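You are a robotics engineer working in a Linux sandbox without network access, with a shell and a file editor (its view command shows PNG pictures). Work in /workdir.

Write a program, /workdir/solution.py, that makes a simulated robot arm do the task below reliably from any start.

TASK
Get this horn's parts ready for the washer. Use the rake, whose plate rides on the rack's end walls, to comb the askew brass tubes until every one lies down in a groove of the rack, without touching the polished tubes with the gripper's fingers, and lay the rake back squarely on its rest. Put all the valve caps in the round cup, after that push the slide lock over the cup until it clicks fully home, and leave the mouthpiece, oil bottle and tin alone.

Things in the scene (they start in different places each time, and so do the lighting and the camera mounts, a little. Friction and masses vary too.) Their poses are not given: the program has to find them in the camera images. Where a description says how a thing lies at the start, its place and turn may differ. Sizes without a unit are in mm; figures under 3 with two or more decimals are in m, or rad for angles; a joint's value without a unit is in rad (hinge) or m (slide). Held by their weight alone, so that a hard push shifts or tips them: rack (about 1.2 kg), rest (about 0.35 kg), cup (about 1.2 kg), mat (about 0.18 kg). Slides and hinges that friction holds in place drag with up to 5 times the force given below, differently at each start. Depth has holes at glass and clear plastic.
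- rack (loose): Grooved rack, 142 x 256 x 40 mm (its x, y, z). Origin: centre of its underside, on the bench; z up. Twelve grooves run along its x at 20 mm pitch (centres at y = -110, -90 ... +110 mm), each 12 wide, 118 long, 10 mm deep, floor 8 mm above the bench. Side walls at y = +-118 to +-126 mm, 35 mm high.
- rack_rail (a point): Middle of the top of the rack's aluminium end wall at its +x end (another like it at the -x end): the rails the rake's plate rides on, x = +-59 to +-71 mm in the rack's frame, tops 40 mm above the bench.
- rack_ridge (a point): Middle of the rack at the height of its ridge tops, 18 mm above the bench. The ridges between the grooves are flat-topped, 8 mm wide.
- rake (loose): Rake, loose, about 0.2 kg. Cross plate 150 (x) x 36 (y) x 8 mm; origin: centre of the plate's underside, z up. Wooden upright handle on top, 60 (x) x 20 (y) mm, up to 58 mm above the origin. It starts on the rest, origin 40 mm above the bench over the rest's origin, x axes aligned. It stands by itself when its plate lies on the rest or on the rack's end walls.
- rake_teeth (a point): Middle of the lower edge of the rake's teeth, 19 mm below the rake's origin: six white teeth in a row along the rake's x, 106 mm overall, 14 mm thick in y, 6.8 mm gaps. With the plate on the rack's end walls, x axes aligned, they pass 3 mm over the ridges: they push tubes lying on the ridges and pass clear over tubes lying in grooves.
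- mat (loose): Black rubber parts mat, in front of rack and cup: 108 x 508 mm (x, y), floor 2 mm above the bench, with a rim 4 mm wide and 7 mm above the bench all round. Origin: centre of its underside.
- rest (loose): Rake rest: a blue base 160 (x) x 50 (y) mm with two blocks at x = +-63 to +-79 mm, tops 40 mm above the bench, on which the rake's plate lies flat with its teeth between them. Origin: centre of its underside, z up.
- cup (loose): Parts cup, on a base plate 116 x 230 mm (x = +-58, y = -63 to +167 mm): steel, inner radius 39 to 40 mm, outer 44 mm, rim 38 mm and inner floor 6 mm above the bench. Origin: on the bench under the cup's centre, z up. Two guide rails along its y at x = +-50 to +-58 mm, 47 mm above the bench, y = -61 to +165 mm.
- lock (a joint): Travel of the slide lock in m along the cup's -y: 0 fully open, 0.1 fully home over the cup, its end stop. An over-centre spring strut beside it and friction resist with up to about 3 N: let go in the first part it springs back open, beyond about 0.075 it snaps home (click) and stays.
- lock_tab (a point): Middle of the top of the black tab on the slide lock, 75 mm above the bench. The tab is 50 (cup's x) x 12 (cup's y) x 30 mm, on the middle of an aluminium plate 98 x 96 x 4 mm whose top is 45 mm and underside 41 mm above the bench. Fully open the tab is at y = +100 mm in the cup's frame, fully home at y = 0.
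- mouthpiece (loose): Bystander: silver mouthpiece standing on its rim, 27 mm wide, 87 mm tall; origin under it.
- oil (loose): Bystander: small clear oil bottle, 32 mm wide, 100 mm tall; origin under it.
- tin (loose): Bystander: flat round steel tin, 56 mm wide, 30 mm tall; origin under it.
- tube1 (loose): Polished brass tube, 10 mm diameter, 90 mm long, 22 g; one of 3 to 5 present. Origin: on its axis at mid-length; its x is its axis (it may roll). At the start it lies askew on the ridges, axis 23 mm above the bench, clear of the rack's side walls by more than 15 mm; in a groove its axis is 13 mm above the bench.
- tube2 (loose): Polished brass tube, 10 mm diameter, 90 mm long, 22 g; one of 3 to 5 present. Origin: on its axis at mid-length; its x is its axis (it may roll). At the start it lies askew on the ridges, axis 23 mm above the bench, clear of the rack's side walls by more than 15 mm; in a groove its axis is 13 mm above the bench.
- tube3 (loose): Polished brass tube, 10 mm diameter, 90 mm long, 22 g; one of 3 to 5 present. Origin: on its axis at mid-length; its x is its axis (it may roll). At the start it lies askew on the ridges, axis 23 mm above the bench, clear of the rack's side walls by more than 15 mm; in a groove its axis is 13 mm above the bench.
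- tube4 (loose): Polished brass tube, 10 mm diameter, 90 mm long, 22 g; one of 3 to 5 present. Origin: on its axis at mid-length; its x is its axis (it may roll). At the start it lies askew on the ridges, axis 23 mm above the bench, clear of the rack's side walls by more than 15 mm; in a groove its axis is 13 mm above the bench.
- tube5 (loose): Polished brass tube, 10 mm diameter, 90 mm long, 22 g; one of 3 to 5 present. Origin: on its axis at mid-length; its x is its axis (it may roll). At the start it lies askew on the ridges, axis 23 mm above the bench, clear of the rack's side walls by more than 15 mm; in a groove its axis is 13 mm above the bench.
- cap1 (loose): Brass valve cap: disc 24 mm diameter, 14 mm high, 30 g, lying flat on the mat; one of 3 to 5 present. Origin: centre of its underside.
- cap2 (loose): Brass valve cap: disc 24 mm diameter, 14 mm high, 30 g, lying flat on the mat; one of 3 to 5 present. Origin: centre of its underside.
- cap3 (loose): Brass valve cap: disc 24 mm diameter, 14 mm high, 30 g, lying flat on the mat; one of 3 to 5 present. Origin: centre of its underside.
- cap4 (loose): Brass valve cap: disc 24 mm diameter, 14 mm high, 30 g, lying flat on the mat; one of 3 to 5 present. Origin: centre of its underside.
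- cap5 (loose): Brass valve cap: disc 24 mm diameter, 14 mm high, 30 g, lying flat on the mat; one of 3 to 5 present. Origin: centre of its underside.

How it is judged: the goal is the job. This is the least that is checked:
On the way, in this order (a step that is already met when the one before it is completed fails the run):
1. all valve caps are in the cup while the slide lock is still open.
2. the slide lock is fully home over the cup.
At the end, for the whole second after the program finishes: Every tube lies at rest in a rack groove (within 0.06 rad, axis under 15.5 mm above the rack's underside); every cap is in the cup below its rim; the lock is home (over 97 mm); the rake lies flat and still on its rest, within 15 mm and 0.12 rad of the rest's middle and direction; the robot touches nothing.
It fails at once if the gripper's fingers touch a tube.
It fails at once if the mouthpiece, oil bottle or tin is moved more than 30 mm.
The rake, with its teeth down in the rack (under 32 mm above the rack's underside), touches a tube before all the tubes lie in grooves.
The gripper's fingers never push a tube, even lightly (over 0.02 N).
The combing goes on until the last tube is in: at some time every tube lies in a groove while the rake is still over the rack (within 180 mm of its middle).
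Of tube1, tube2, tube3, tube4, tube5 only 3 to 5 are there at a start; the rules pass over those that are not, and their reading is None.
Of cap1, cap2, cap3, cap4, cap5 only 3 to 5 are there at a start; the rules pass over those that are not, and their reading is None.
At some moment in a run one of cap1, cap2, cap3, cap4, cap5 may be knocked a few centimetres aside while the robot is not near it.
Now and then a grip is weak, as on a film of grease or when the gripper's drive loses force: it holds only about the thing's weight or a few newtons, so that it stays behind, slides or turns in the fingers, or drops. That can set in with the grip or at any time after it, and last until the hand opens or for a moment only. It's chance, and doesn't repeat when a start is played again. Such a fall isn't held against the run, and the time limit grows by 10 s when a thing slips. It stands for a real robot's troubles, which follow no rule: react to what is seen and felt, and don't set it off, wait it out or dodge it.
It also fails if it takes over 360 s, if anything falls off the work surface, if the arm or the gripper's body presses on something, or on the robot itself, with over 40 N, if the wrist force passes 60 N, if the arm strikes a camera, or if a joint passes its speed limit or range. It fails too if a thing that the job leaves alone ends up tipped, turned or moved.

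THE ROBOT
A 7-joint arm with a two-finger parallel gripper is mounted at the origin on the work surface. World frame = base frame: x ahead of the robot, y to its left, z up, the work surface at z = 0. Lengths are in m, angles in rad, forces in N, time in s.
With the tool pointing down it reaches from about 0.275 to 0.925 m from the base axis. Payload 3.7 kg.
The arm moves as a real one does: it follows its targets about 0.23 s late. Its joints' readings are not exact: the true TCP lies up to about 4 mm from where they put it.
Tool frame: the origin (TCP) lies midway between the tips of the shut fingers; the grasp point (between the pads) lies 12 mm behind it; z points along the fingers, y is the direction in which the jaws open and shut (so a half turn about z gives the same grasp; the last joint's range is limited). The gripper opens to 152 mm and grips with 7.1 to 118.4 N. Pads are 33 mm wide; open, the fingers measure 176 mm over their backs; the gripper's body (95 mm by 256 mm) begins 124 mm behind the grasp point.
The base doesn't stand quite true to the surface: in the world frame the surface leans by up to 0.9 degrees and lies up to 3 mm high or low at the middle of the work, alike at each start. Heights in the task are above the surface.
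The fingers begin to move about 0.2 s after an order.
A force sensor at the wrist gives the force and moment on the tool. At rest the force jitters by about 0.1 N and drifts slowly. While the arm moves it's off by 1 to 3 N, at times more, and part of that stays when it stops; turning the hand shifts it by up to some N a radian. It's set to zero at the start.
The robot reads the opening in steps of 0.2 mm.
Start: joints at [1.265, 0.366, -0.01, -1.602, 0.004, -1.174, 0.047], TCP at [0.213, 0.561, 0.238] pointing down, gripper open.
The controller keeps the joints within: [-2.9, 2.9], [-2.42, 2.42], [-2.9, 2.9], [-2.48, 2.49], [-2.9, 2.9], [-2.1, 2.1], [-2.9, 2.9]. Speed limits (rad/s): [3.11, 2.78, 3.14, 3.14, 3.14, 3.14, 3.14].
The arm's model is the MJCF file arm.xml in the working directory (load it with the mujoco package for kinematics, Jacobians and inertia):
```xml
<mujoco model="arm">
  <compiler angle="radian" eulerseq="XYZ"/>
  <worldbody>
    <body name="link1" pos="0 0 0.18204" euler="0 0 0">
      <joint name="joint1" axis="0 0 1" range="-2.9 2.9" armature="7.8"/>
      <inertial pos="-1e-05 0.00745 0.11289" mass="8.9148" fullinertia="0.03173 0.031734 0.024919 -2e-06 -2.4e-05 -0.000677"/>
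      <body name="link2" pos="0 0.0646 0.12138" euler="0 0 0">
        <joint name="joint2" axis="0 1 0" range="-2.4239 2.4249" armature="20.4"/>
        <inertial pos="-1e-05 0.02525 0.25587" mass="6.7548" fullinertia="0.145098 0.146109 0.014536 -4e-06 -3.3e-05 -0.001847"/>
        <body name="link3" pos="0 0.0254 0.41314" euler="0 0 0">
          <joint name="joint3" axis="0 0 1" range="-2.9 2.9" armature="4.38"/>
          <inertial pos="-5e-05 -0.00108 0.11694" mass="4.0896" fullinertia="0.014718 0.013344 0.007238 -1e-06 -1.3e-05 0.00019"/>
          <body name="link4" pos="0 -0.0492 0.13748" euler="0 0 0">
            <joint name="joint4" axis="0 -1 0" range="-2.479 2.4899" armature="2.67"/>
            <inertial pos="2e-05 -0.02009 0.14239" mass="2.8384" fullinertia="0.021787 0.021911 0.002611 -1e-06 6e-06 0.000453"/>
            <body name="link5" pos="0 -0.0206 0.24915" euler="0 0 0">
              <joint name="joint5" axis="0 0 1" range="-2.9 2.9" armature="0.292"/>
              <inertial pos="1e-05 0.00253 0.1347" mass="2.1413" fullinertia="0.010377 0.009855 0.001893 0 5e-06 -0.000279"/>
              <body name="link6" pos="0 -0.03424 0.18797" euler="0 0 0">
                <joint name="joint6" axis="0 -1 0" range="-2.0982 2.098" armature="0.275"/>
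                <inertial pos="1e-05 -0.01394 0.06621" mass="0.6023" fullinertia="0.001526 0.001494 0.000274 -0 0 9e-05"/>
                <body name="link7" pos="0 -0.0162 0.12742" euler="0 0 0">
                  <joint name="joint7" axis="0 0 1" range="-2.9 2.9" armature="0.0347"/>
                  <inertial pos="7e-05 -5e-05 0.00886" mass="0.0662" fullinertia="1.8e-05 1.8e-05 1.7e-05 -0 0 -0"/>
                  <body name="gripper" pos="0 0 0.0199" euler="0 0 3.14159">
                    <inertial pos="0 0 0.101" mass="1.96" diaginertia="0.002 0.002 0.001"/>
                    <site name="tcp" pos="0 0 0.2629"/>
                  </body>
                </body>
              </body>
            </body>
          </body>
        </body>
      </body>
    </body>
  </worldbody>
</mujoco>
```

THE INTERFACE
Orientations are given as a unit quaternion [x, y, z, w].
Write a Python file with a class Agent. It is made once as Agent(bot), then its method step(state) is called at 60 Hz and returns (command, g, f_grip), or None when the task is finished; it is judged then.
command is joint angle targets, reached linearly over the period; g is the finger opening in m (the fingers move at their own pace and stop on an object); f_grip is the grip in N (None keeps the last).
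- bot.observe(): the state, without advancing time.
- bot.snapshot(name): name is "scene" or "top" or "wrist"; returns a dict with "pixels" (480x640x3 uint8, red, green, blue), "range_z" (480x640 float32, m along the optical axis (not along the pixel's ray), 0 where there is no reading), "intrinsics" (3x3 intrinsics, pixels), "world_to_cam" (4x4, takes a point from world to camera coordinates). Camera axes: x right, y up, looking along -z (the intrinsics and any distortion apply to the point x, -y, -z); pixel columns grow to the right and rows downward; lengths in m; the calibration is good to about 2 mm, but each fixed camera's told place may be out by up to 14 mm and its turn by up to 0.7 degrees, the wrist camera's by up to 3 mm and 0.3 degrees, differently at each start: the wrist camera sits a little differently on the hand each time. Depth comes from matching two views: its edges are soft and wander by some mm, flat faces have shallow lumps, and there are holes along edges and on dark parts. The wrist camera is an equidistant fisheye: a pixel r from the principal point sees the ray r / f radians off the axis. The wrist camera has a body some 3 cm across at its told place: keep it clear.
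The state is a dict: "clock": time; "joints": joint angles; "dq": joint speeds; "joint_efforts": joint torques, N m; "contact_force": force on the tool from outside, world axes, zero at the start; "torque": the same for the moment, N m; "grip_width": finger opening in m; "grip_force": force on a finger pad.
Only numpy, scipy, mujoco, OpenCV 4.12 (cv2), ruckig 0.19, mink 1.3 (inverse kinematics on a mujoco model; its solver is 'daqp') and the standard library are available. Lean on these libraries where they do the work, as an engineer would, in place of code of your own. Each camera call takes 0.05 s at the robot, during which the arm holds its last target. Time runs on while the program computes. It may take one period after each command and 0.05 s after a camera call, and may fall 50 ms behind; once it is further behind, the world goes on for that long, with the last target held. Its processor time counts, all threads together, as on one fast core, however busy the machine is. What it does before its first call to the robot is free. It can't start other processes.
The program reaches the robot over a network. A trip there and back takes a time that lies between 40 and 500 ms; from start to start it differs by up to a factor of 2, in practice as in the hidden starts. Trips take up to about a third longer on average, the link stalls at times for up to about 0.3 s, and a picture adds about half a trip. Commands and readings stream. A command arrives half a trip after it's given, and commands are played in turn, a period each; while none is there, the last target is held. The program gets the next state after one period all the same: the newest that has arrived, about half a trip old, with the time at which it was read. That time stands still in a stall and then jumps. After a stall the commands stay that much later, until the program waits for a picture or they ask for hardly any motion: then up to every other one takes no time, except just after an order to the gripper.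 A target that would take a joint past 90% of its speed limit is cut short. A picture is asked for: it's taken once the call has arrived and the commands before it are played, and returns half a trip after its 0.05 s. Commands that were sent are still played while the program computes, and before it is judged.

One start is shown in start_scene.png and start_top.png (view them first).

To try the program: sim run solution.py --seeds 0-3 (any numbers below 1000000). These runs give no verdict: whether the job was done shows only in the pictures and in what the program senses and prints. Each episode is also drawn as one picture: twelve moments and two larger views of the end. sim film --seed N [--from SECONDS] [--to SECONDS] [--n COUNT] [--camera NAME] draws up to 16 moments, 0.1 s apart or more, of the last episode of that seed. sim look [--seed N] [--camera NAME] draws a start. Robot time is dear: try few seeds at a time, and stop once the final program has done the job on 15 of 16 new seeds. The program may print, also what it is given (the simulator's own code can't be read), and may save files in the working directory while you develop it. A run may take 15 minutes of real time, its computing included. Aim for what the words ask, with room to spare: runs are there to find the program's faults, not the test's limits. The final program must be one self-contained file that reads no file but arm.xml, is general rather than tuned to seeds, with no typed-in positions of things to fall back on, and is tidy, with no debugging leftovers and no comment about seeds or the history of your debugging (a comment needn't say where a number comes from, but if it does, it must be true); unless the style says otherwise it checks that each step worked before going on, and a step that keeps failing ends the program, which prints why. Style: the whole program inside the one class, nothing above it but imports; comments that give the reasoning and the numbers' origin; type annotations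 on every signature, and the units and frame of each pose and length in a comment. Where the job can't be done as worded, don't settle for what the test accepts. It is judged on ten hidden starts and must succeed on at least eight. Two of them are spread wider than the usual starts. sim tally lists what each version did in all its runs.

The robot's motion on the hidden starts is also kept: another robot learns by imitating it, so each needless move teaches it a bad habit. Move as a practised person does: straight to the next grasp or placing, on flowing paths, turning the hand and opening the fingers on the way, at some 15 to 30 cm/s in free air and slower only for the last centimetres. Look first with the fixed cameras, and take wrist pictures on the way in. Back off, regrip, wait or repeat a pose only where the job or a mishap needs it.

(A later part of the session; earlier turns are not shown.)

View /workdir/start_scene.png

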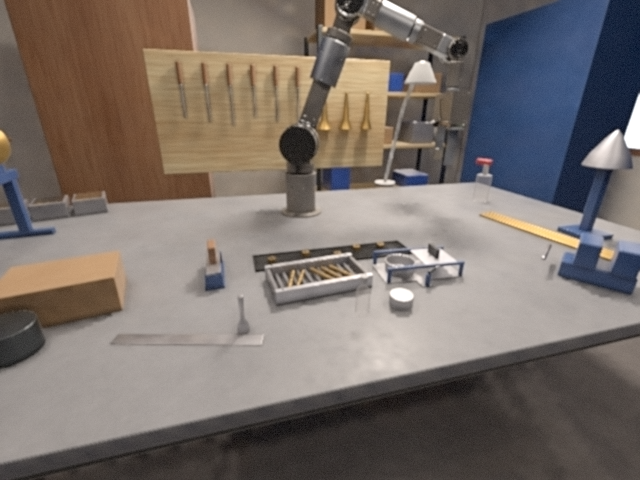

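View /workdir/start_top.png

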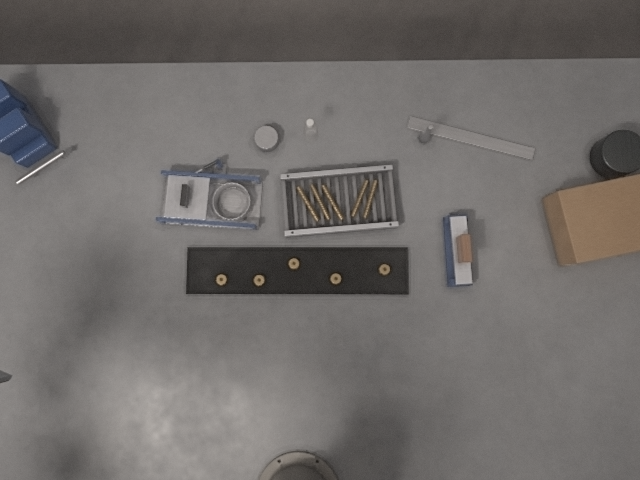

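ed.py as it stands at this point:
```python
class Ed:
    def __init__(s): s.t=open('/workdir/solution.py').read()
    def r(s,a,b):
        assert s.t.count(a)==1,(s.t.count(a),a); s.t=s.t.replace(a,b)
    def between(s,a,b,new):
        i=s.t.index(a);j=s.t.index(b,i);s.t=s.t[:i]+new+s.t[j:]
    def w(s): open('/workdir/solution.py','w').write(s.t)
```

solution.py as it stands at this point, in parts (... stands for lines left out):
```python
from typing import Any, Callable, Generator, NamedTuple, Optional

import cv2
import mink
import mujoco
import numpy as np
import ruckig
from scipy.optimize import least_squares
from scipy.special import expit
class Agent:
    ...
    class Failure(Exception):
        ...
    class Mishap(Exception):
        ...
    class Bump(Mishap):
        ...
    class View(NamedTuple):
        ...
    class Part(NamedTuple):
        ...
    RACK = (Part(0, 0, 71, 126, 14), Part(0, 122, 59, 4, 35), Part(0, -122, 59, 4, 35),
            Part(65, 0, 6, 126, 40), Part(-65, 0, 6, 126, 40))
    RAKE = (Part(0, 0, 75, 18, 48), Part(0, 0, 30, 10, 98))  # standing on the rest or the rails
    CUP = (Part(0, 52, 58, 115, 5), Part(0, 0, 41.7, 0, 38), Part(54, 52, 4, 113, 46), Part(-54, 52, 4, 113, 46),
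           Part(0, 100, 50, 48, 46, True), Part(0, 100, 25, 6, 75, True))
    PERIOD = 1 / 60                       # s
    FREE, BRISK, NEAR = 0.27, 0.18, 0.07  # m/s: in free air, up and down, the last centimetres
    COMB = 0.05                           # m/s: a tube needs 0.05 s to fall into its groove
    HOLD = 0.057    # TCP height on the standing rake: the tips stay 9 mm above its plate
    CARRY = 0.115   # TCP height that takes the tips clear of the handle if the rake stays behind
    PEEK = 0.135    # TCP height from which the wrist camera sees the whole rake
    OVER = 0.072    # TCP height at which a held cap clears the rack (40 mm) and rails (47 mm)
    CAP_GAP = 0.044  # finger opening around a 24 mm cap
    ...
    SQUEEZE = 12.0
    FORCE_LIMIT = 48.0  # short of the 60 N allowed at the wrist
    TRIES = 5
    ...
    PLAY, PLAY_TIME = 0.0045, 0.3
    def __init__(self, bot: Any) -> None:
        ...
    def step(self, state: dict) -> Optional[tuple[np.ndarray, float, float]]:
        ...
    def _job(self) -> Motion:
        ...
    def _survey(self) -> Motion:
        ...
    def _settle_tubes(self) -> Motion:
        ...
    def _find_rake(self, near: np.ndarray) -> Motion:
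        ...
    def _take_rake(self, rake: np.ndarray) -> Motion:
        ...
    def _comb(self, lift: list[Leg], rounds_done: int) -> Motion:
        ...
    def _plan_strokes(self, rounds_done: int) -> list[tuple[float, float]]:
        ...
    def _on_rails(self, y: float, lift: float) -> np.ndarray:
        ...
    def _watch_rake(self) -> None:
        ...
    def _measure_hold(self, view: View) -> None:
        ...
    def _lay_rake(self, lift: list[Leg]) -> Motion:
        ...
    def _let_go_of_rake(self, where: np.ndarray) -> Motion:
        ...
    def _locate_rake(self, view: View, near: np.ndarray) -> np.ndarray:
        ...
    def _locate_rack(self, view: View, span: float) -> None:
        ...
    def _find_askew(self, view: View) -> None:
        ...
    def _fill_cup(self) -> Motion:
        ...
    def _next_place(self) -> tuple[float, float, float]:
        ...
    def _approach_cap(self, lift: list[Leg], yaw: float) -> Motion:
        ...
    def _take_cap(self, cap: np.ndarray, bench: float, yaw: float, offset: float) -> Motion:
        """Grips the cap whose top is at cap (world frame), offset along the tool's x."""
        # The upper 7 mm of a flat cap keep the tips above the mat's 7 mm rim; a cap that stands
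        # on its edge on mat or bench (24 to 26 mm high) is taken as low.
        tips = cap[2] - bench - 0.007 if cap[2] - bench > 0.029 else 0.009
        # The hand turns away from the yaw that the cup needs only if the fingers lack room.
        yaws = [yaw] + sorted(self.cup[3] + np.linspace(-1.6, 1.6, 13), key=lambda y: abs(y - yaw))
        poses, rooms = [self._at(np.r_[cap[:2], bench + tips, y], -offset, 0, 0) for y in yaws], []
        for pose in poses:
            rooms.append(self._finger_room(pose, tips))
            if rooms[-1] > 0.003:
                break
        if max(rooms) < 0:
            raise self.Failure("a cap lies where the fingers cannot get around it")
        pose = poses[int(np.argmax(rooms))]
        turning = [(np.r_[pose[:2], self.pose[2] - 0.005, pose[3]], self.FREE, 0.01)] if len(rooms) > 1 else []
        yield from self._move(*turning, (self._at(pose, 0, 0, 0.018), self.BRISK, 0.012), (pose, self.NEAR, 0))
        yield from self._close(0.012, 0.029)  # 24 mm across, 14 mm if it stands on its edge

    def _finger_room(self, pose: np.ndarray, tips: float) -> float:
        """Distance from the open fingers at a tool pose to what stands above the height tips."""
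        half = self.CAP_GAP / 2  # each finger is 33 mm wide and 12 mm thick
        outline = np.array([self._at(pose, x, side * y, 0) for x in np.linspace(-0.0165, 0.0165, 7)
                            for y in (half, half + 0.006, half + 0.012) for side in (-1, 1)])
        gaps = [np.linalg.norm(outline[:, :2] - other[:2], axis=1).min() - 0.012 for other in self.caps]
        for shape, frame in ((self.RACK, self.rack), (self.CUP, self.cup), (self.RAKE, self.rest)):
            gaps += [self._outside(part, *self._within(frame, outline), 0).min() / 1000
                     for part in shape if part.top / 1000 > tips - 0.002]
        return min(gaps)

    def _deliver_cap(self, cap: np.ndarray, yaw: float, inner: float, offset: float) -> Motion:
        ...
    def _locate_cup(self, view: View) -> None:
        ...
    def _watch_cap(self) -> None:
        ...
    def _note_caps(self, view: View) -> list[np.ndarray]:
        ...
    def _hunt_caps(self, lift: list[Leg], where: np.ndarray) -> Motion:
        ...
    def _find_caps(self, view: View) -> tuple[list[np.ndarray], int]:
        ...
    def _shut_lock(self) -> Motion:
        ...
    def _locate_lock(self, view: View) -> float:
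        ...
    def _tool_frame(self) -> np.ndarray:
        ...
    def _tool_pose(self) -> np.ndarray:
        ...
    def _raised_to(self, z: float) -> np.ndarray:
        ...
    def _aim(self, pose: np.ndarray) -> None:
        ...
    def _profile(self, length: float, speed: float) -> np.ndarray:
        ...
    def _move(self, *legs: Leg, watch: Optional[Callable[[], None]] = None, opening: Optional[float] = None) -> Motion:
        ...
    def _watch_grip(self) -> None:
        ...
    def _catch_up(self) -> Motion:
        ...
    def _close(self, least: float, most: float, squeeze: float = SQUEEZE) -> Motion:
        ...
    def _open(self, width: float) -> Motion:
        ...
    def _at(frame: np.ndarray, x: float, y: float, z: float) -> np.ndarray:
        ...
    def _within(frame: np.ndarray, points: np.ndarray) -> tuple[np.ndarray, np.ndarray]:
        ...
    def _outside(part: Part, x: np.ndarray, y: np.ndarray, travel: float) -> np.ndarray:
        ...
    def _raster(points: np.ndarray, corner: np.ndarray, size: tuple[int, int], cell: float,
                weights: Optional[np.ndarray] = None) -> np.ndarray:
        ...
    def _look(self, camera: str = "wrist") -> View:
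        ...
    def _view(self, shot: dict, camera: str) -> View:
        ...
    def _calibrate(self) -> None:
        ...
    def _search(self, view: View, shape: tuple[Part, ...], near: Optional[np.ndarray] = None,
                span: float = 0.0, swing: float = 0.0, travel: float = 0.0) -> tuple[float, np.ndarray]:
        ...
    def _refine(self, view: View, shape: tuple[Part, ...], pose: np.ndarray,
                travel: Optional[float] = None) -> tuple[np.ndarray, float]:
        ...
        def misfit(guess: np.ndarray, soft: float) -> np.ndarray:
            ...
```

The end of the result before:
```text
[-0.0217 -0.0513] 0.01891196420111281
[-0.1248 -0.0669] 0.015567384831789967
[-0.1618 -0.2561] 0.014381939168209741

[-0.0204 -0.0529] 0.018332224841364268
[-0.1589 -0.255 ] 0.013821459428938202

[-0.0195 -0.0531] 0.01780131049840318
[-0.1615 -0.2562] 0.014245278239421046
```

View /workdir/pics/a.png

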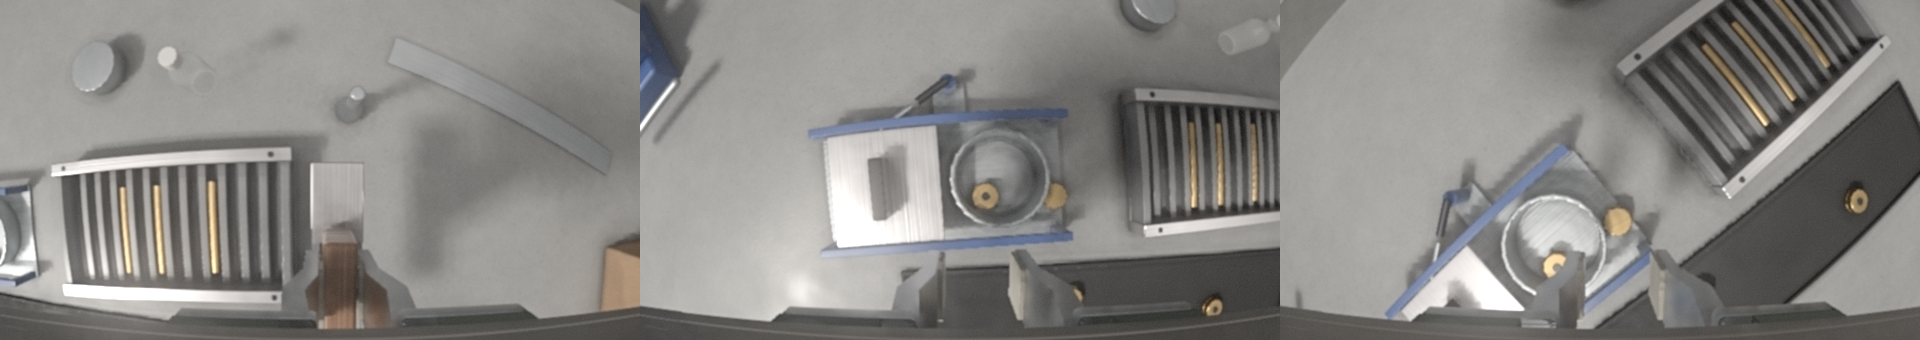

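```bash
cd /workdir; python - <<'E'
from ed import Ed
e=Ed()
e.between("        # The hand turns away from the yaw","        yield from self._move(*turning","""        # Only if the fingers lack room does the hand turn away from the yaw that the cup needs,
        # as far as the last joint (+-2.9 rad) allows, or open less.
        yaws = [yaw] + sorted(np.arctan2(cap[1], cap[0]) + np.linspace(-2.6, 2.6, 27), key=lambda y: abs(y - yaw))
        grasps = []
        for opening, turn in itertools.product((self.CAP_GAP, 0.031), yaws):
            pose = self._at(np.r_[cap[:2], bench + tips, turn], -offset, 0, 0)
            grasps.append((self._finger_room(pose, opening, tips), opening, pose))
            if grasps[-1][0] > 0.003:
                break
        room, self.opening, pose = max(grasps, key=lambda grasp: grasp[0])
        if room < 0:
            raise self.Failure("a cap lies where the fingers cannot get around it")
        turning = [(np.r_[pose[:2], self.pose[2] - 0.005, pose[3]], self.FREE, 0.005)] if len(grasps) > 1 else []
""")
e.r("from typing import","import itertools\nfrom typing import")
e.r("""pose: np.ndarray, tips: float) -> float:
        \"\"\"Distance from the open fingers""","""pose: np.ndarray, opening: float, tips: float) -> float:
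        \"\"\"Distance from the fingers""")
e.r("half = self.CAP_GAP / 2","half = opening / 2")
e.w()
E
python - <<'E'
import pickle,numpy as np,time,sys
sys.path.insert(0,'/workdir')
from solution import Agent
shots,L,X=pickle.load(open('/workdir/data/17300041.pkl','rb'));a=Agent(None);a.eye_shift=X['eye_shift'];a.rack=X['rack'];a.cup=X['cup'];a.rest=X['rest'];a.cap_count=4
c=a._find_caps(a._view(shots[-1][1],'wrist'))[0][0]
for off in (.0105,-.0105):
    def mv(*l,**k): print(l[-1][0],a.opening); yield
    a._move=mv;t=time.time()
    try: next(a._take_cap(c,a.cup[2],-.75,off));print(time.time()-t)
    except Exception as e: print(e)
E
cat solution.py
```

```text
[0.61370053 0.15391347 0.01142971 1.46119559] 0.031
0.01587843894958496
[ 0.61518489  0.15385584  0.01142971 -1.53880441] 0.031
0.016135692596435547
import itertools
from typing import Any, Callable, Generator, NamedTuple, Optional

import cv2
import mink
import mujoco
import numpy as np
import ruckig
from scipy.optimize import least_squares
from scipy.special import expit


class Agent:
    """Combs the tubes into the rack, puts the caps in the cup and shuts the lock.

    The job is a generator that yields once per control period. Lengths are in m, angles in
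    rad and forces in N unless marked mm. A pose is [x, y, z, yaw] in the world frame: for the
    tool it is the TCP's, pointing down, with yaw the heading of the tool's x (the camera's
    side); for a thing it is that of its frame, taken on the bench under its origin. A height
    is measured from the bench, which is found anew in every picture since it leans.
    """

    Motion = Generator[None, None, Any]
    # A leg of a move: goal (tool pose), speed (m/s), distance short of the goal (m) at which
    # the next leg may begin.
    Leg = tuple[np.ndarray, float, float]

    class Failure(Exception):
        """The job cannot go on."""

    class Mishap(Exception):
        """A move was cut short by something felt; the step may be tried again."""

    class Bump(Mishap):
        """The hand, or what it holds, ran into something."""

    class View(NamedTuple):
        """The pixels of one picture that have a depth."""
        points: np.ndarray  # n x 3, m, world frame
        height: np.ndarray  # n, m above the bench
        brass: np.ndarray   # n, whether the pixel has the colour of brass
        eye: np.ndarray     # the camera's place, m, world frame
        bench: np.ndarray   # the bench's plane in the world frame: z = bench @ [x, y, 1], m

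    class Part(NamedTuple):
        """A flat top of a thing, in mm in the thing's frame; a 5 mm wide ring if half_y is 0."""
        x: float
        y: float
        half_x: float
        half_y: float
        top: float
        slides: bool = False

    # Shapes from the task's sizes, lowest part first. The rack's inside is the mean of ridges
    # and grooves; the lock's plate (45 mm) and its rails (47 mm) count as one level.
    RACK = (Part(0, 0, 71, 126, 14), Part(0, 122, 59, 4, 35), Part(0, -122, 59, 4, 35),
            Part(65, 0, 6, 126, 40), Part(-65, 0, 6, 126, 40))
    RAKE = (Part(0, 0, 75, 18, 48), Part(0, 0, 30, 10, 98))  # standing on the rest or the rails
    CUP = (Part(0, 52, 58, 115, 5), Part(0, 0, 41.7, 0, 38), Part(54, 52, 4, 113, 46), Part(-54, 52, 4, 113, 46),
           Part(0, 100, 50, 48, 46, True), Part(0, 100, 25, 6, 75, True))

    PERIOD = 1 / 60                       # s
    FREE, BRISK, NEAR = 0.27, 0.18, 0.07  # m/s: in free air, up and down, the last centimetres
    COMB = 0.05                           # m/s: a tube needs 0.05 s to fall into its groove
    HOLD = 0.057    # TCP height on the standing rake: the tips stay 9 mm above its plate
    CARRY = 0.115   # TCP height that takes the tips clear of the handle if the rake stays behind
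    PEEK = 0.135    # TCP height from which the wrist camera sees the whole rake
    OVER = 0.072    # TCP height at which a held cap clears the rack (40 mm) and rails (47 mm)
    CAP_GAP = 0.044  # finger opening around a 24 mm cap
    # A light grip is the force limiter for this stiff arm and slow link: the pads (friction
    # about 0.9) slide on a thing at about twice the squeeze.
    SQUEEZE = 12.0
    FORCE_LIMIT = 48.0  # short of the 60 N allowed at the wrist
    TRIES = 5
    # Measured from the joints' torques and errors: friction takes about 5 mrad of servo error
    # to overcome, and the servo's integral takes that over in about 0.3 s, but not while the
    # hand presses on something.
    PLAY, PLAY_TIME = 0.0045, 0.3

    def __init__(self, bot: Any) -> None:
        self.bot = bot
        model = mujoco.MjModel.from_xml_path("arm.xml")
        self.target = mink.Configuration(model)
        self.measured = mink.Configuration(model)
        self.limits = [mink.ConfigurationLimit(model)]
        self.tool_task = mink.FrameTask("tcp", "site", 1.0, 0.5)
        # The spare degree of freedom keeps the elbow up, in the arm's vertical plane.
        self.elbow_task = mink.PostureTask(model, np.array([0, 0, 3e-3, 0, 0, 0, 0]))
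        self.elbow_task.set_target(np.zeros(7))
        self.state: dict = {}
        self.pose = np.zeros(4)                  # commanded tool pose
        self.drive = np.zeros(7)                 # each joint's last direction, -1 to 1
        self.lead = np.zeros(7)                  # rad added to the joint targets against friction
        self.pressing = False                    # whether the hand is meant to press on something
        self.trim = 0.0                          # m added to the commanded z during a move
        self.opening, self.squeeze = 0.06, self.SQUEEZE
        self.firm_at = 0.0                       # when the grip was last felt firm, s
        self.rays: dict[str, np.ndarray] = {}    # per camera and pixel: the point at unit depth
        self.eye_shift = np.zeros(3)             # wrist camera's mounting error, m, camera frame
        self.eye_place = np.zeros(3)             # that camera from the TCP: ahead, left, up, m
        self.rack = self.rest = self.cup = np.zeros(4)   # poses
        self.rail_plane = np.zeros(3)            # the bench under the rack, as View.bench
        self.askew = np.zeros((0, 2))            # points on tubes not yet in: x, y, rack's frame
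        self.hold = self.HOLD                    # TCP height at which the held rake stands
        self.caps: list[np.ndarray] = []         # tops of the caps to fetch: x, y, z, world frame
        self.cap_count = self.cupped = 0         # caps in all, and of those in the cup
        self.script = self._job()

    def step(self, state: dict) -> Optional[tuple[np.ndarray, float, float]]:
        self.state = state
        if state["grip_force"] > 0.5 * self.squeeze:
            self.firm_at = state["clock"]
        if not self.pressing and np.linalg.norm(state["contact_force"]) < 8:
            self.lead *= 1 - self.PERIOD / self.PLAY_TIME
        try:
            next(self.script)
        except StopIteration:
            return None
        except (self.Failure, self.Mishap) as why:
            print(f"Stopped: {why}")
            return None
        return self.target.q + self.lead, self.opening, self.squeeze

    # ------------------------------------------------------------------ the job

    def _job(self) -> Motion:
        self.target.update(self.state["joints"])
        self.pose = self._tool_pose()
        yield from self._survey()
        yield from self._settle_tubes()
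        yield from self._fill_cup()
        yield from self._shut_lock()
        print("Done: tubes in their grooves, rake on its rest, caps in the cup, lock home.")

    def _survey(self) -> Motion:
        """Finds everything with the top camera, then the rack closely on the way to the rake."""
        top = self._look("top")
        self._calibrate()
        poses = []
        for name, shape in (("rack", self.RACK), ("rake", self.RAKE), ("cup", self.CUP)):
            score, pose = self._search(top, shape)
            if score < 0.7:
                raise self.Failure(f"the top camera does not show the {name}")
            poses.append(pose)
        self.rack, self.rest, self.cup = rack, rest, cup = poses
        # At the start they all lie flat on the mat, their tops 16 mm high.
        caps = [cap for cap in self._find_caps(top)[0] if cap[2] - top.bench @ [cap[0], cap[1], 1] < 0.024]
        if not caps:
            raise self.Failure("the top camera shows no caps")
        self.cap_count = len(caps)

        # 30 mm short of the rack's middle the fingers hide none of its tubes.
        yield from self._move((self._at(rack, -0.03, 0, 0.16), self.FREE, 0))
        view = self._look()
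        self._locate_rack(view, 0.05)
        self._find_askew(view)
        if not len(self.askew):
            raise self.Failure("the wrist camera shows no tubes on the rack")
        # The top camera's mount is off by up to 3 cm on the bench, much alike for all things.
        shift = np.r_[self.rack[:2] - rack[:2], 0, 0]
        self.rest, self.cup = rest + shift, cup + shift
        self.caps = [cap + shift[:3] for cap in caps]
        for point in (self.rest, self.cup, *self.caps):
            point[2] += (self.rail_plane - top.bench) @ [point[0], point[1], 1]

    # ------------------------------------------------------------------ rake and tubes

    def _settle_tubes(self) -> Motion:
        """Combs until no tube is askew and leaves the rake on its rest, the fingers open."""
        rake, _ = yield from self._find_rake(self.rest)
        self.rest = rake  # it starts squarely over the rest's origin
        rounds, combed = 0, False
        for _ in range(self.TRIES):
            try:
                yield from self._take_rake(rake)
                lift = [(self._raised_to(self.rest[2] + self.CARRY), self.BRISK, 0.015)]
                while not combed and rounds < 2 * self.TRIES:
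                    yield from self._comb(lift, rounds)
                    rounds, combed, lift = rounds + 1, not len(self.askew), []
                yield from self._lay_rake(lift)
                rake = self._locate_rake(self._look(), self.rest)
                if not combed:
                    yield from self._move((self._raised_to(self.rest[2] + self.PEEK), self.BRISK, 0))
                    raise self.Failure("a tube stays out of the grooves after repeated combing")
            except self.Mishap as why:
                print(f"Rake: {why}; taking it again.")
                where = self._tool_pose()
                yield from self._let_go_of_rake(where)
                rake, view = yield from self._find_rake(where)
                if np.hypot(*self._within(self.rack, rake)) < 0.12:
                    self._find_askew(view)  # what is combed already need not be combed again
            # Well inside the 15 mm and 0.12 rad that count as square on the rest.
            off = rake - self.rest
            if combed and np.linalg.norm(off[:2]) < 0.008 and abs(off[2]) < 0.004 and abs(off[3]) < 0.06:
                return
        raise self.Failure("the rake keeps slipping or will not sit squarely on its rest")

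    def _find_rake(self, near: np.ndarray) -> Motion:
        """Goes right above the rake, starting at the pose near; returns its pose and the view."""
        for _ in range(3):
            yield from self._move((self._at(np.r_[near[:2], self.rest[2], near[3]], -0.01, 0, self.PEEK), self.FREE, 0))
            view = self._look()
            rake = self._locate_rake(view, near)
            # From farther off the fingers, 20 mm to each side, would come down on the handle.
            if np.linalg.norm(rake[:2] - near[:2]) < 0.018:
                return rake, view
            near = rake
        raise self.Failure("the rake is not seen in the same place twice")

    def _take_rake(self, rake: np.ndarray) -> Motion:
        """Grips the handle of the rake that stands at the given pose."""
        self.hold = self.HOLD
        yield from self._move((self._at(rake, 0, 0, self.HOLD + 0.015), self.BRISK, 0.012),
                              (self._at(rake, 0, 0, self.HOLD), self.NEAR, 0))
        yield from self._close(0.017, 0.023, 9.0)  # the handle is 20 mm thick; 9 N hold 8 times its weight

    def _comb(self, lift: list[Leg], rounds_done: int) -> Motion:
        """Makes one round of strokes, then looks at the rack on the way to the rest."""
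        legs, hop = list(lift), self.CARRY - self.HOLD - 0.01
        strokes = self._plan_strokes(rounds_done)
        for number, (start, end) in enumerate(strokes, 1):
            way = np.sign(end - start)
            # The plate touches down with the stroke already under way, so that no joint has to
            # reverse under load.
            legs += [(self._on_rails(start, hop), self.FREE, 0.004),
                     (self._on_rails(start, 0.002), 0.1, 0.0015),
                     (self._on_rails(start + way * 0.012, 0), self.COMB, 0.004),
                     (self._on_rails(end, 0), self.COMB, 0.001)]
            # Between strokes the teeth only have to clear tubes and side walls. They draw back
            # a little as they rise, so as not to lift a tube that they were pushing.
            hop = 0.02 if number < len(strokes) else self.CARRY - self.HOLD
            legs.append((self._on_rails(end - way * 0.002, hop), self.BRISK, hop / 4))
        # From beside the rack neither the rake nor the fingers hide a groove.
        beside = (self._at(self.rack, -0.02, -0.18, self.CARRY), self.FREE, 0)
        try:
            yield from self._move(*legs, beside, watch=self._watch_rake)
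        except self.Bump as why:
            print(f"Rake: {why}; lifting it out.")
            yield from self._move((np.r_[self._tool_pose()[:2], beside[0][2:]], self.BRISK, 0.015), beside)
        view = self._look()
        self._measure_hold(view)
        self._locate_rack(view, 0.1)
        self._find_askew(view)

    def _plan_strokes(self, rounds_done: int) -> list[tuple[float, float]]:
        """Returns the start and end of each stroke as the rake's y in the rack's frame.

        A tube pushed up to a side wall over a taken groove is lost, as the teeth no longer fit
        behind it. So the tubes are combed towards the middle from both ends.
        """
        y = self.askew[:, 1]
        if not len(y):
            return []
        reach = {side: float(np.percentile(side * y, 99.7)) for side in (-1, 1)}
        # The teeth (+-7 mm) go down midway between tube and wall (118 mm), 3 mm or more off
        # the wall, and no farther from the tube than is needed.
        entry = {side: side * min(r + 0.016, (r + 0.118) / 2, 0.108) for side, r in reach.items()}
        stop = 0.075  # the teeth still fit behind a tube that they have pushed this far
        side = 1 if y.mean() > 0 else -1
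        if reach[side] > 0.105 or (rounds_done % 3 == 2 and reach[-side] < 0.1):
            # No room behind it, or two rounds have not done it: on to the last groove.
            return [(entry[-side], side * 0.096)]
        if reach[1] + reach[-1] > 0.08:  # more than one tube's worth
            return [(entry[-1], float(y.mean()) - 0.005), (entry[1], -stop)]
        return [(entry[side], -side * stop)]

    def _on_rails(self, y: float, lift: float) -> np.ndarray:
        """Tool pose that holds the rake at y (rack's frame), its plate lift above the rails."""
        pose = self._at(self.rack, 0, y, 0)
        pose[2] = self.rail_plane @ [pose[0], pose[1], 1] + self.hold + lift
        return pose

    def _watch_rake(self) -> None:
        """Notices a slipping rake, and keeps the plate riding lightly on the rails."""
        if self.state["grip_width"] < 0.012:
< truncated lines 280-596 >
..., 0])]

    def _raised_to(self, z: float) -> np.ndarray:
        """The commanded tool pose with another z (world frame)."""
        return np.r_[self.pose[:2], z, self.pose[3]]

    def _aim(self, pose: np.ndarray) -> None:
        """Sets the joint targets for a tool pose one period's travel from the last."""
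        c, s = np.cos(pose[3]), np.sin(pose[3])
        turn = mink.SO3.from_matrix(np.array([[c, s, 0], [s, -c, 0], [0, 0, -1.0]]))
        self.tool_task.set_target(mink.SE3.from_rotation_and_translation(turn, pose[:3]))
        before = self.target.q
        for _ in range(2):
            change = mink.solve_ik(self.target, [self.tool_task, self.elbow_task], 1.0, "daqp", 1e-6, limits=self.limits)
            self.target.integrate_inplace(change, 1.0)
        self.pose = pose
        # A joint that reverses would stick while the others go on, throwing the hand 5 mm off
        # its path; its target is led through the play instead.
        drive = np.clip(self.drive + (self.target.q - before) / 0.0004, -1, 1)
        self.lead += self.PLAY * (drive - self.drive)
        self.drive = drive

    def _profile(self, length: float, speed: float) -> np.ndarray:
        """Share of a jerk-limited move of the given length that is done after each period."""
        ask, plan = ruckig.InputParameter(1), ruckig.Trajectory(1)
        ask.target_position, ask.max_velocity = [length], [speed]
        ask.max_acceleration, ask.max_jerk = [0.8], [6.0]
        ruckig.Ruckig(1).calculate(ask, plan)
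        times = np.minimum(np.arange(1, plan.duration / self.PERIOD + 1) * self.PERIOD, plan.duration)
        return np.array([plan.at_time(t)[0][0] for t in times]) / length

    def _move(self, *legs: Leg, watch: Optional[Callable[[], None]] = None, opening: Optional[float] = None) -> Motion:
        """Runs through the legs; they overlap in time and add up, which rounds the corners.

        watch is called every period and may raise a Mishap, which brakes the move. The fingers
        go to opening on the way, once they are too high to be in the cup.
        """
        parts, here, tick = [], self.pose, 0
        for goal, speed, blend in legs:
            delta, here = goal - here, goal
            length = max(np.linalg.norm(delta[:3]), 0.2 * abs(delta[3]), 1e-5)  # 1 rad as 0.2 m
            share = self._profile(length, speed)
            parts.append((tick + np.arange(len(share)), share, delta))
            tick += int(np.argmax((1 - share) * length <= blend + 1e-7)) + 1
        ticks = np.arange(max(when[-1] for when, _, _ in parts) + 1)
        path = self.pose + sum(np.outer(np.interp(ticks, when, share, left=0), delta) for when, share, delta in parts)
        self.trim, stride = 0.0, np.zeros(4)
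        pressed = np.linalg.norm(self.state["contact_force"]) > self.FORCE_LIMIT  # backing out
        try:
            for pose in path:
                pose = pose + [0, 0, self.trim, 0]
                stride = pose - self.pose
                self._aim(pose)
                if opening and pose[2] > self.cup[2] + 0.06:
                    self.opening = opening
                yield
                if not pressed and np.linalg.norm(self.state["contact_force"]) > self.FORCE_LIMIT:
                    raise self.Bump("the hand ran into something")
                if watch:
                    watch()
        except self.Mishap:
            for share in np.linspace(1, 0, 10)[1:]:
                self._aim(self.pose + share * stride)
                yield
            raise

    def _watch_grip(self) -> None:
        """Notices a grip that has lost its force for more than a moment."""
        if self.state["clock"] - self.firm_at > 0.3:
            raise self.Mishap("the grip went weak")

    def _catch_up(self) -> Motion:
        """Waits, a second at most, until the lagging arm has all but finished its move."""
        for tick in range(60):
            yield
            if tick > 12 and abs(self.state["dq"]).max() < 0.05:
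                return

    def _close(self, least: float, most: float, squeeze: float = SQUEEZE) -> Motion:
        """Shuts the fingers and checks that they hold something of a width in the given range."""
        self.opening, self.squeeze = 0.0, squeeze
        for _ in range(90):  # 1.5 s covers the fingers' delay and the slowest link
            yield
            width = self.state["grip_width"]
            if width < least:
                break
            if width < most and self.state["grip_force"] > 0.7 * squeeze:
                return
        raise self.Mishap("the fingers did not get a firm grip")

    def _open(self, width: float) -> Motion:
        """Opens the fingers to width and waits until they have let go."""
        self.opening, enough = width, min(width - 0.002, self.state["grip_width"] + 0.01)
        for _ in range(150):
            yield
            if self.state["grip_width"] > enough:
                return
        raise self.Failure("the fingers do not open")

    # ------------------------------------------------------------------ geometry and vision

    @staticmethod
    def _at(frame: np.ndarray, x: float, y: float, z: float) -> np.ndarray:
        """The pose at x, y, z in the frame of the given pose, turned as that is."""
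        c, s = np.cos(frame[3]), np.sin(frame[3])
        return frame + np.array([c * x - s * y, s * x + c * y, z, 0])

    @staticmethod
    def _within(frame: np.ndarray, points: np.ndarray) -> tuple[np.ndarray, np.ndarray]:
        """The x and y of world points in the frame of the given pose."""
        c, s = float(np.cos(frame[3])), float(np.sin(frame[3]))
        dx, dy = points[..., 0] - float(frame[0]), points[..., 1] - float(frame[1])
        return c * dx + s * dy, c * dy - s * dx

    @staticmethod
    def _outside(part: Part, x: np.ndarray, y: np.ndarray, travel: float) -> np.ndarray:
        """How far in mm points (m, the thing's frame) lie outside a part, at a lock's travel."""
        x, y = x * 1000 - part.x, (y + part.slides * travel) * 1000 - part.y
        if part.half_y == 0:
            return abs(np.hypot(x, y) - part.half_x) - 2.5
        return np.maximum(abs(x) - part.half_x, abs(y) - part.half_y)

    @staticmethod
    def _raster(points: np.ndarray, corner: np.ndarray, size: tuple[int, int], cell: float,
                weights: Optional[np.ndarray] = None) -> np.ndarray:
        """Counts world points, or sums their weights, on a grid whose first cell is at corner."""
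        i, j = (np.rint((points[:, k] - float(corner[k])) / cell).astype(np.int32) for k in (0, 1))
        inside = (i >= 0) & (j >= 0) & (i < size[0]) & (j < size[1])
        sums = np.bincount((i * size[1] + j)[inside], None if weights is None else weights[inside], size[0] * size[1])
        return sums.reshape(size).astype(np.float32)

    def _look(self, camera: str = "wrist") -> View:
        shot = self.bot.snapshot(camera)
        self.state = self.bot.observe()
        return self._view(shot, camera)

    def _view(self, shot: dict, camera: str) -> View:
        """Turns a picture into world points and fits the bench to them."""
        wrist = camera == "wrist"
        if camera not in self.rays:
            k = shot["intrinsics"]
            v, u = np.mgrid[:480, :640]
            a, b = (u - k[0, 2]) / k[0, 0], (v - k[1, 2]) / k[1, 1]
            if wrist:  # equidistant fisheye
                r = np.hypot(a, b) + 1e-9
                a, b = a * np.tan(r) / r, b * np.tan(r) / r
            self.rays[camera] = np.stack([a, -b, -np.ones_like(a)], -1).reshape(-1, 3).astype(np.float32)
        to_world = np.linalg.inv(shot["world_to_cam"])
        eye = to_world[:3, 3] + wrist * to_world[:3, :3] @ self.eye_shift
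        depth = shot["range_z"][:335 if wrist else None].ravel()  # lower rows show only the hand
        seen = np.flatnonzero(depth > 0)
        points = (self.rays[camera].take(seen, 0) * depth[seen, None]) @ np.float32(to_world[:3, :3].T) + np.float32(eye)
        hue, saturation, value = cv2.cvtColor(shot["pixels"], cv2.COLOR_RGB2HSV).reshape(-1, 3).take(seen, 0).T
        brass = (hue >= 13) & (hue <= 30) & (saturation > 65) & (value > 50)

        # The black mat is left out of the fit: its floor is too near the bench to be trimmed.
        sample, light = points[::23].astype(float), value[::23]
        low = abs(sample[:, 2]) < 0.04
        sample = sample[low & (light > 0.7 * np.median(light[low]))]
        basis, bench = np.c_[sample[:, :2], np.ones(len(sample))], np.array([0, 0, np.median(sample[:, 2])])
        for band in (0.015, 0.006, 0.003, 0.002, 0.002):
            near = abs(basis @ bench - sample[:, 2]) < band
            bench = np.linalg.lstsq(basis[near], sample[near, 2], rcond=None)[0]
        height = points @ np.float32([-bench[0], -bench[1], 1]) - np.float32(bench[2])
        return self.View(points, height, brass, eye, bench)

    def _calibrate(self) -> None:
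        """Finds the wrist camera's mounting error from where it sees the open pads, at rest."""
        shot, tool = self.bot.snapshot("wrist"), self._tool_frame()
        points = (self._view(shot, "wrist").points - tool[:3, 3]) @ tool[:3, :3] * 1000  # mm, tool frame
        x, y, z = points[(points[:, 2] < 0) & (points[:, 2] > -60) & (abs(points[:, 0]) < 30)].T
        errors = []
        for side in (1, -1):
            out = side * y - self.state["grip_width"] * 500
            face = np.median(out[(abs(out) < 6) & (abs(x) < 9) & (abs(z + 25) < 13)])
            edge = np.median(x[(abs(out - face - 5.5) < 2.5) & (abs(z + 30) < 15) & (x > 8)])
            ledge = np.median(z[(abs(out - face - 1.5) < 0.7) & (abs(x - edge + 14) < 9) & (abs(z + 45) < 8)])
            # A pad is 33 mm wide and, as measured in wrist pictures, ends 44.5 mm behind the tips.
            errors.append([edge - 16.5, side * face, ledge + 44.5])
        error = np.clip(np.nan_to_num(np.mean(errors, 0)), -5, 5) / 1000
        self.eye_shift = -shot["world_to_cam"][:3, :3] @ tool[:3, :3] @ error
        told = np.linalg.inv(shot["world_to_cam"] @ tool)[:3, 3]
        self.eye_place = (told - error) * [1, -1, -1]

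    def _search(self, view: View, shape: tuple[Part, ...], near: Optional[np.ndarray] = None,
                span: float = 0.0, swing: float = 0.0, travel: float = 0.0) -> tuple[float, np.ndarray]:
        """Matches a shape to the view's heights; returns the score (1 is perfect) and the pose.

        It searches within span and swing of the pose near, or else all the bench in reach.
        """
        cell = 0.004 if near is not None else 0.006
        reach = int(max(np.hypot(abs(p.x) + p.half_x, abs(p.y) + p.half_y) for p in shape) / 1000 / cell) + 4
        if near is None:
            corner, size, yaws = np.array([0.06, -0.78]), (168, 260), np.arange(-1.2, 1.21, 0.06)
            keep = np.ones(len(view.height), bool)
        else:
            half = reach + int(span / cell)
            corner, size = near[:2] - half * cell, (2 * half + 1, 2 * half + 1)
            yaws = near[3] + np.arange(-swing, swing + 0.01, 0.053)
            keep = view.height < shape[-1].top / 1000 + 0.012  # anything higher is the hand
        count = self._raster(view.points[keep], corner, size, cell)
        total = self._raster(view.points[keep], corner, size, cell, np.clip(view.height[keep] * 1000, 0, 120))
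        blur = 0.004 / cell
        known = cv2.GaussianBlur(np.float32(count > 0), (0, 0), blur)
        relief = cv2.GaussianBlur(total / np.maximum(count, 1), (0, 0), blur) / (known + 1e-3)
        axis = np.arange(-2 * reach, 2 * reach + 1, dtype=np.float32) * cell / 2
        grid = np.stack(np.meshgrid(axis, axis, indexing="ij"), -1)
        best = (-np.inf, 0, 0, 0.0)
        for yaw in yaws:
            x, y = self._within(np.array([0, 0, 0, yaw]), grid)
            model = np.zeros_like(x)
            for part in shape:
                model[self._outside(part, x, y, travel) <= 0] = part.top
            model = cv2.GaussianBlur(model, (0, 0), 2.5 * blur)[::2, ::2]
            footprint = cv2.dilate(np.float32(model > 1), None)
            # The squared difference over the cells seen, expanded into correlations; a hidden
            # cell counts as a quarter of a miss.
            gain = sum(cv2.matchTemplate(image, kernel, cv2.TM_CCORR) for image, kernel in (
                (known * relief, 2 * model), (known * relief ** 2, -footprint), (0.75 * (1 - known), model ** 2)))
            _, score, _, (j, i) = cv2.minMaxLoc(gain / (model ** 2).sum())
            best = max(best, (score, i, j, yaw))
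        xy = corner + (np.array(best[1:3]) + reach) * cell
        return best[0], np.r_[xy, view.bench @ [*xy, 1], best[3]]

    def _refine(self, view: View, shape: tuple[Part, ...], pose: np.ndarray,
                travel: Optional[float] = None) -> tuple[np.ndarray, float]:
        """Fits the outlines of a shape's flat tops to the view; returns pose and lock travel.

        The travel is fitted too if a first guess is given, and is otherwise held at 0.
        """
        held, travel = travel is None, travel or 0.0
        x, y = self._within(pose, view.points)
        close = np.flatnonzero((abs(x) < 0.12) & (abs(y) < 0.2))[::2]
        points, height = view.points[close, :2], view.height[close]
        eye_height = view.eye[2] - view.bench @ [*view.eye[:2], 1]
        levels = []
        for level in sorted({p.top for p in shape if p.top > 30}):
            # A ray ends on this level (solid), passes through it (empty), or is stopped above
            # it and says nothing.
            parts, top = [p for p in shape if p.top == level], level / 1000
            tells = height < top + 0.003
            solid = height[tells] > top - 0.0035
            along = np.where(solid, 1, (eye_height - top) / (eye_height - height[tells]))
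            cross = view.eye[:2] + (points[tells] - view.eye[:2]) * along[:, None]
            edge = abs(np.min([self._outside(p, *self._within(pose, cross), travel) for p in parts], 0)) < 12
            levels.append((parts, cross[edge], solid[edge]))

        def misfit(guess: np.ndarray, soft: float) -> np.ndarray:
            """Residuals for guess = [x, y, yaw, travel], the outlines blurred by soft mm."""
            frame, out = np.array([guess[0], guess[1], 0, guess[2]]), [[(guess[3] - travel) * (1e5 if held else 1)]]
            for level_parts, level_cross, level_solid in levels:
                local = self._within(frame, level_cross)
                outside = np.min([self._outside(p, *local, guess[3]) for p in level_parts], 0)
                out.append(expit(-outside / soft) - level_solid)
            return np.concatenate(out)

        fit = np.r_[pose[[0, 1, 3]], travel]
        for softness in (2.5, 1.2):
            fit = least_squares(misfit, fit, x_scale=[1e-3, 1e-3, 1e-2, 1e-3], args=(softness,), ftol=1e-3, max_nfev=8).x
        return np.r_[fit[:2], view.bench @ [*fit[:2], 1], fit[2]], float(fit[3])
```

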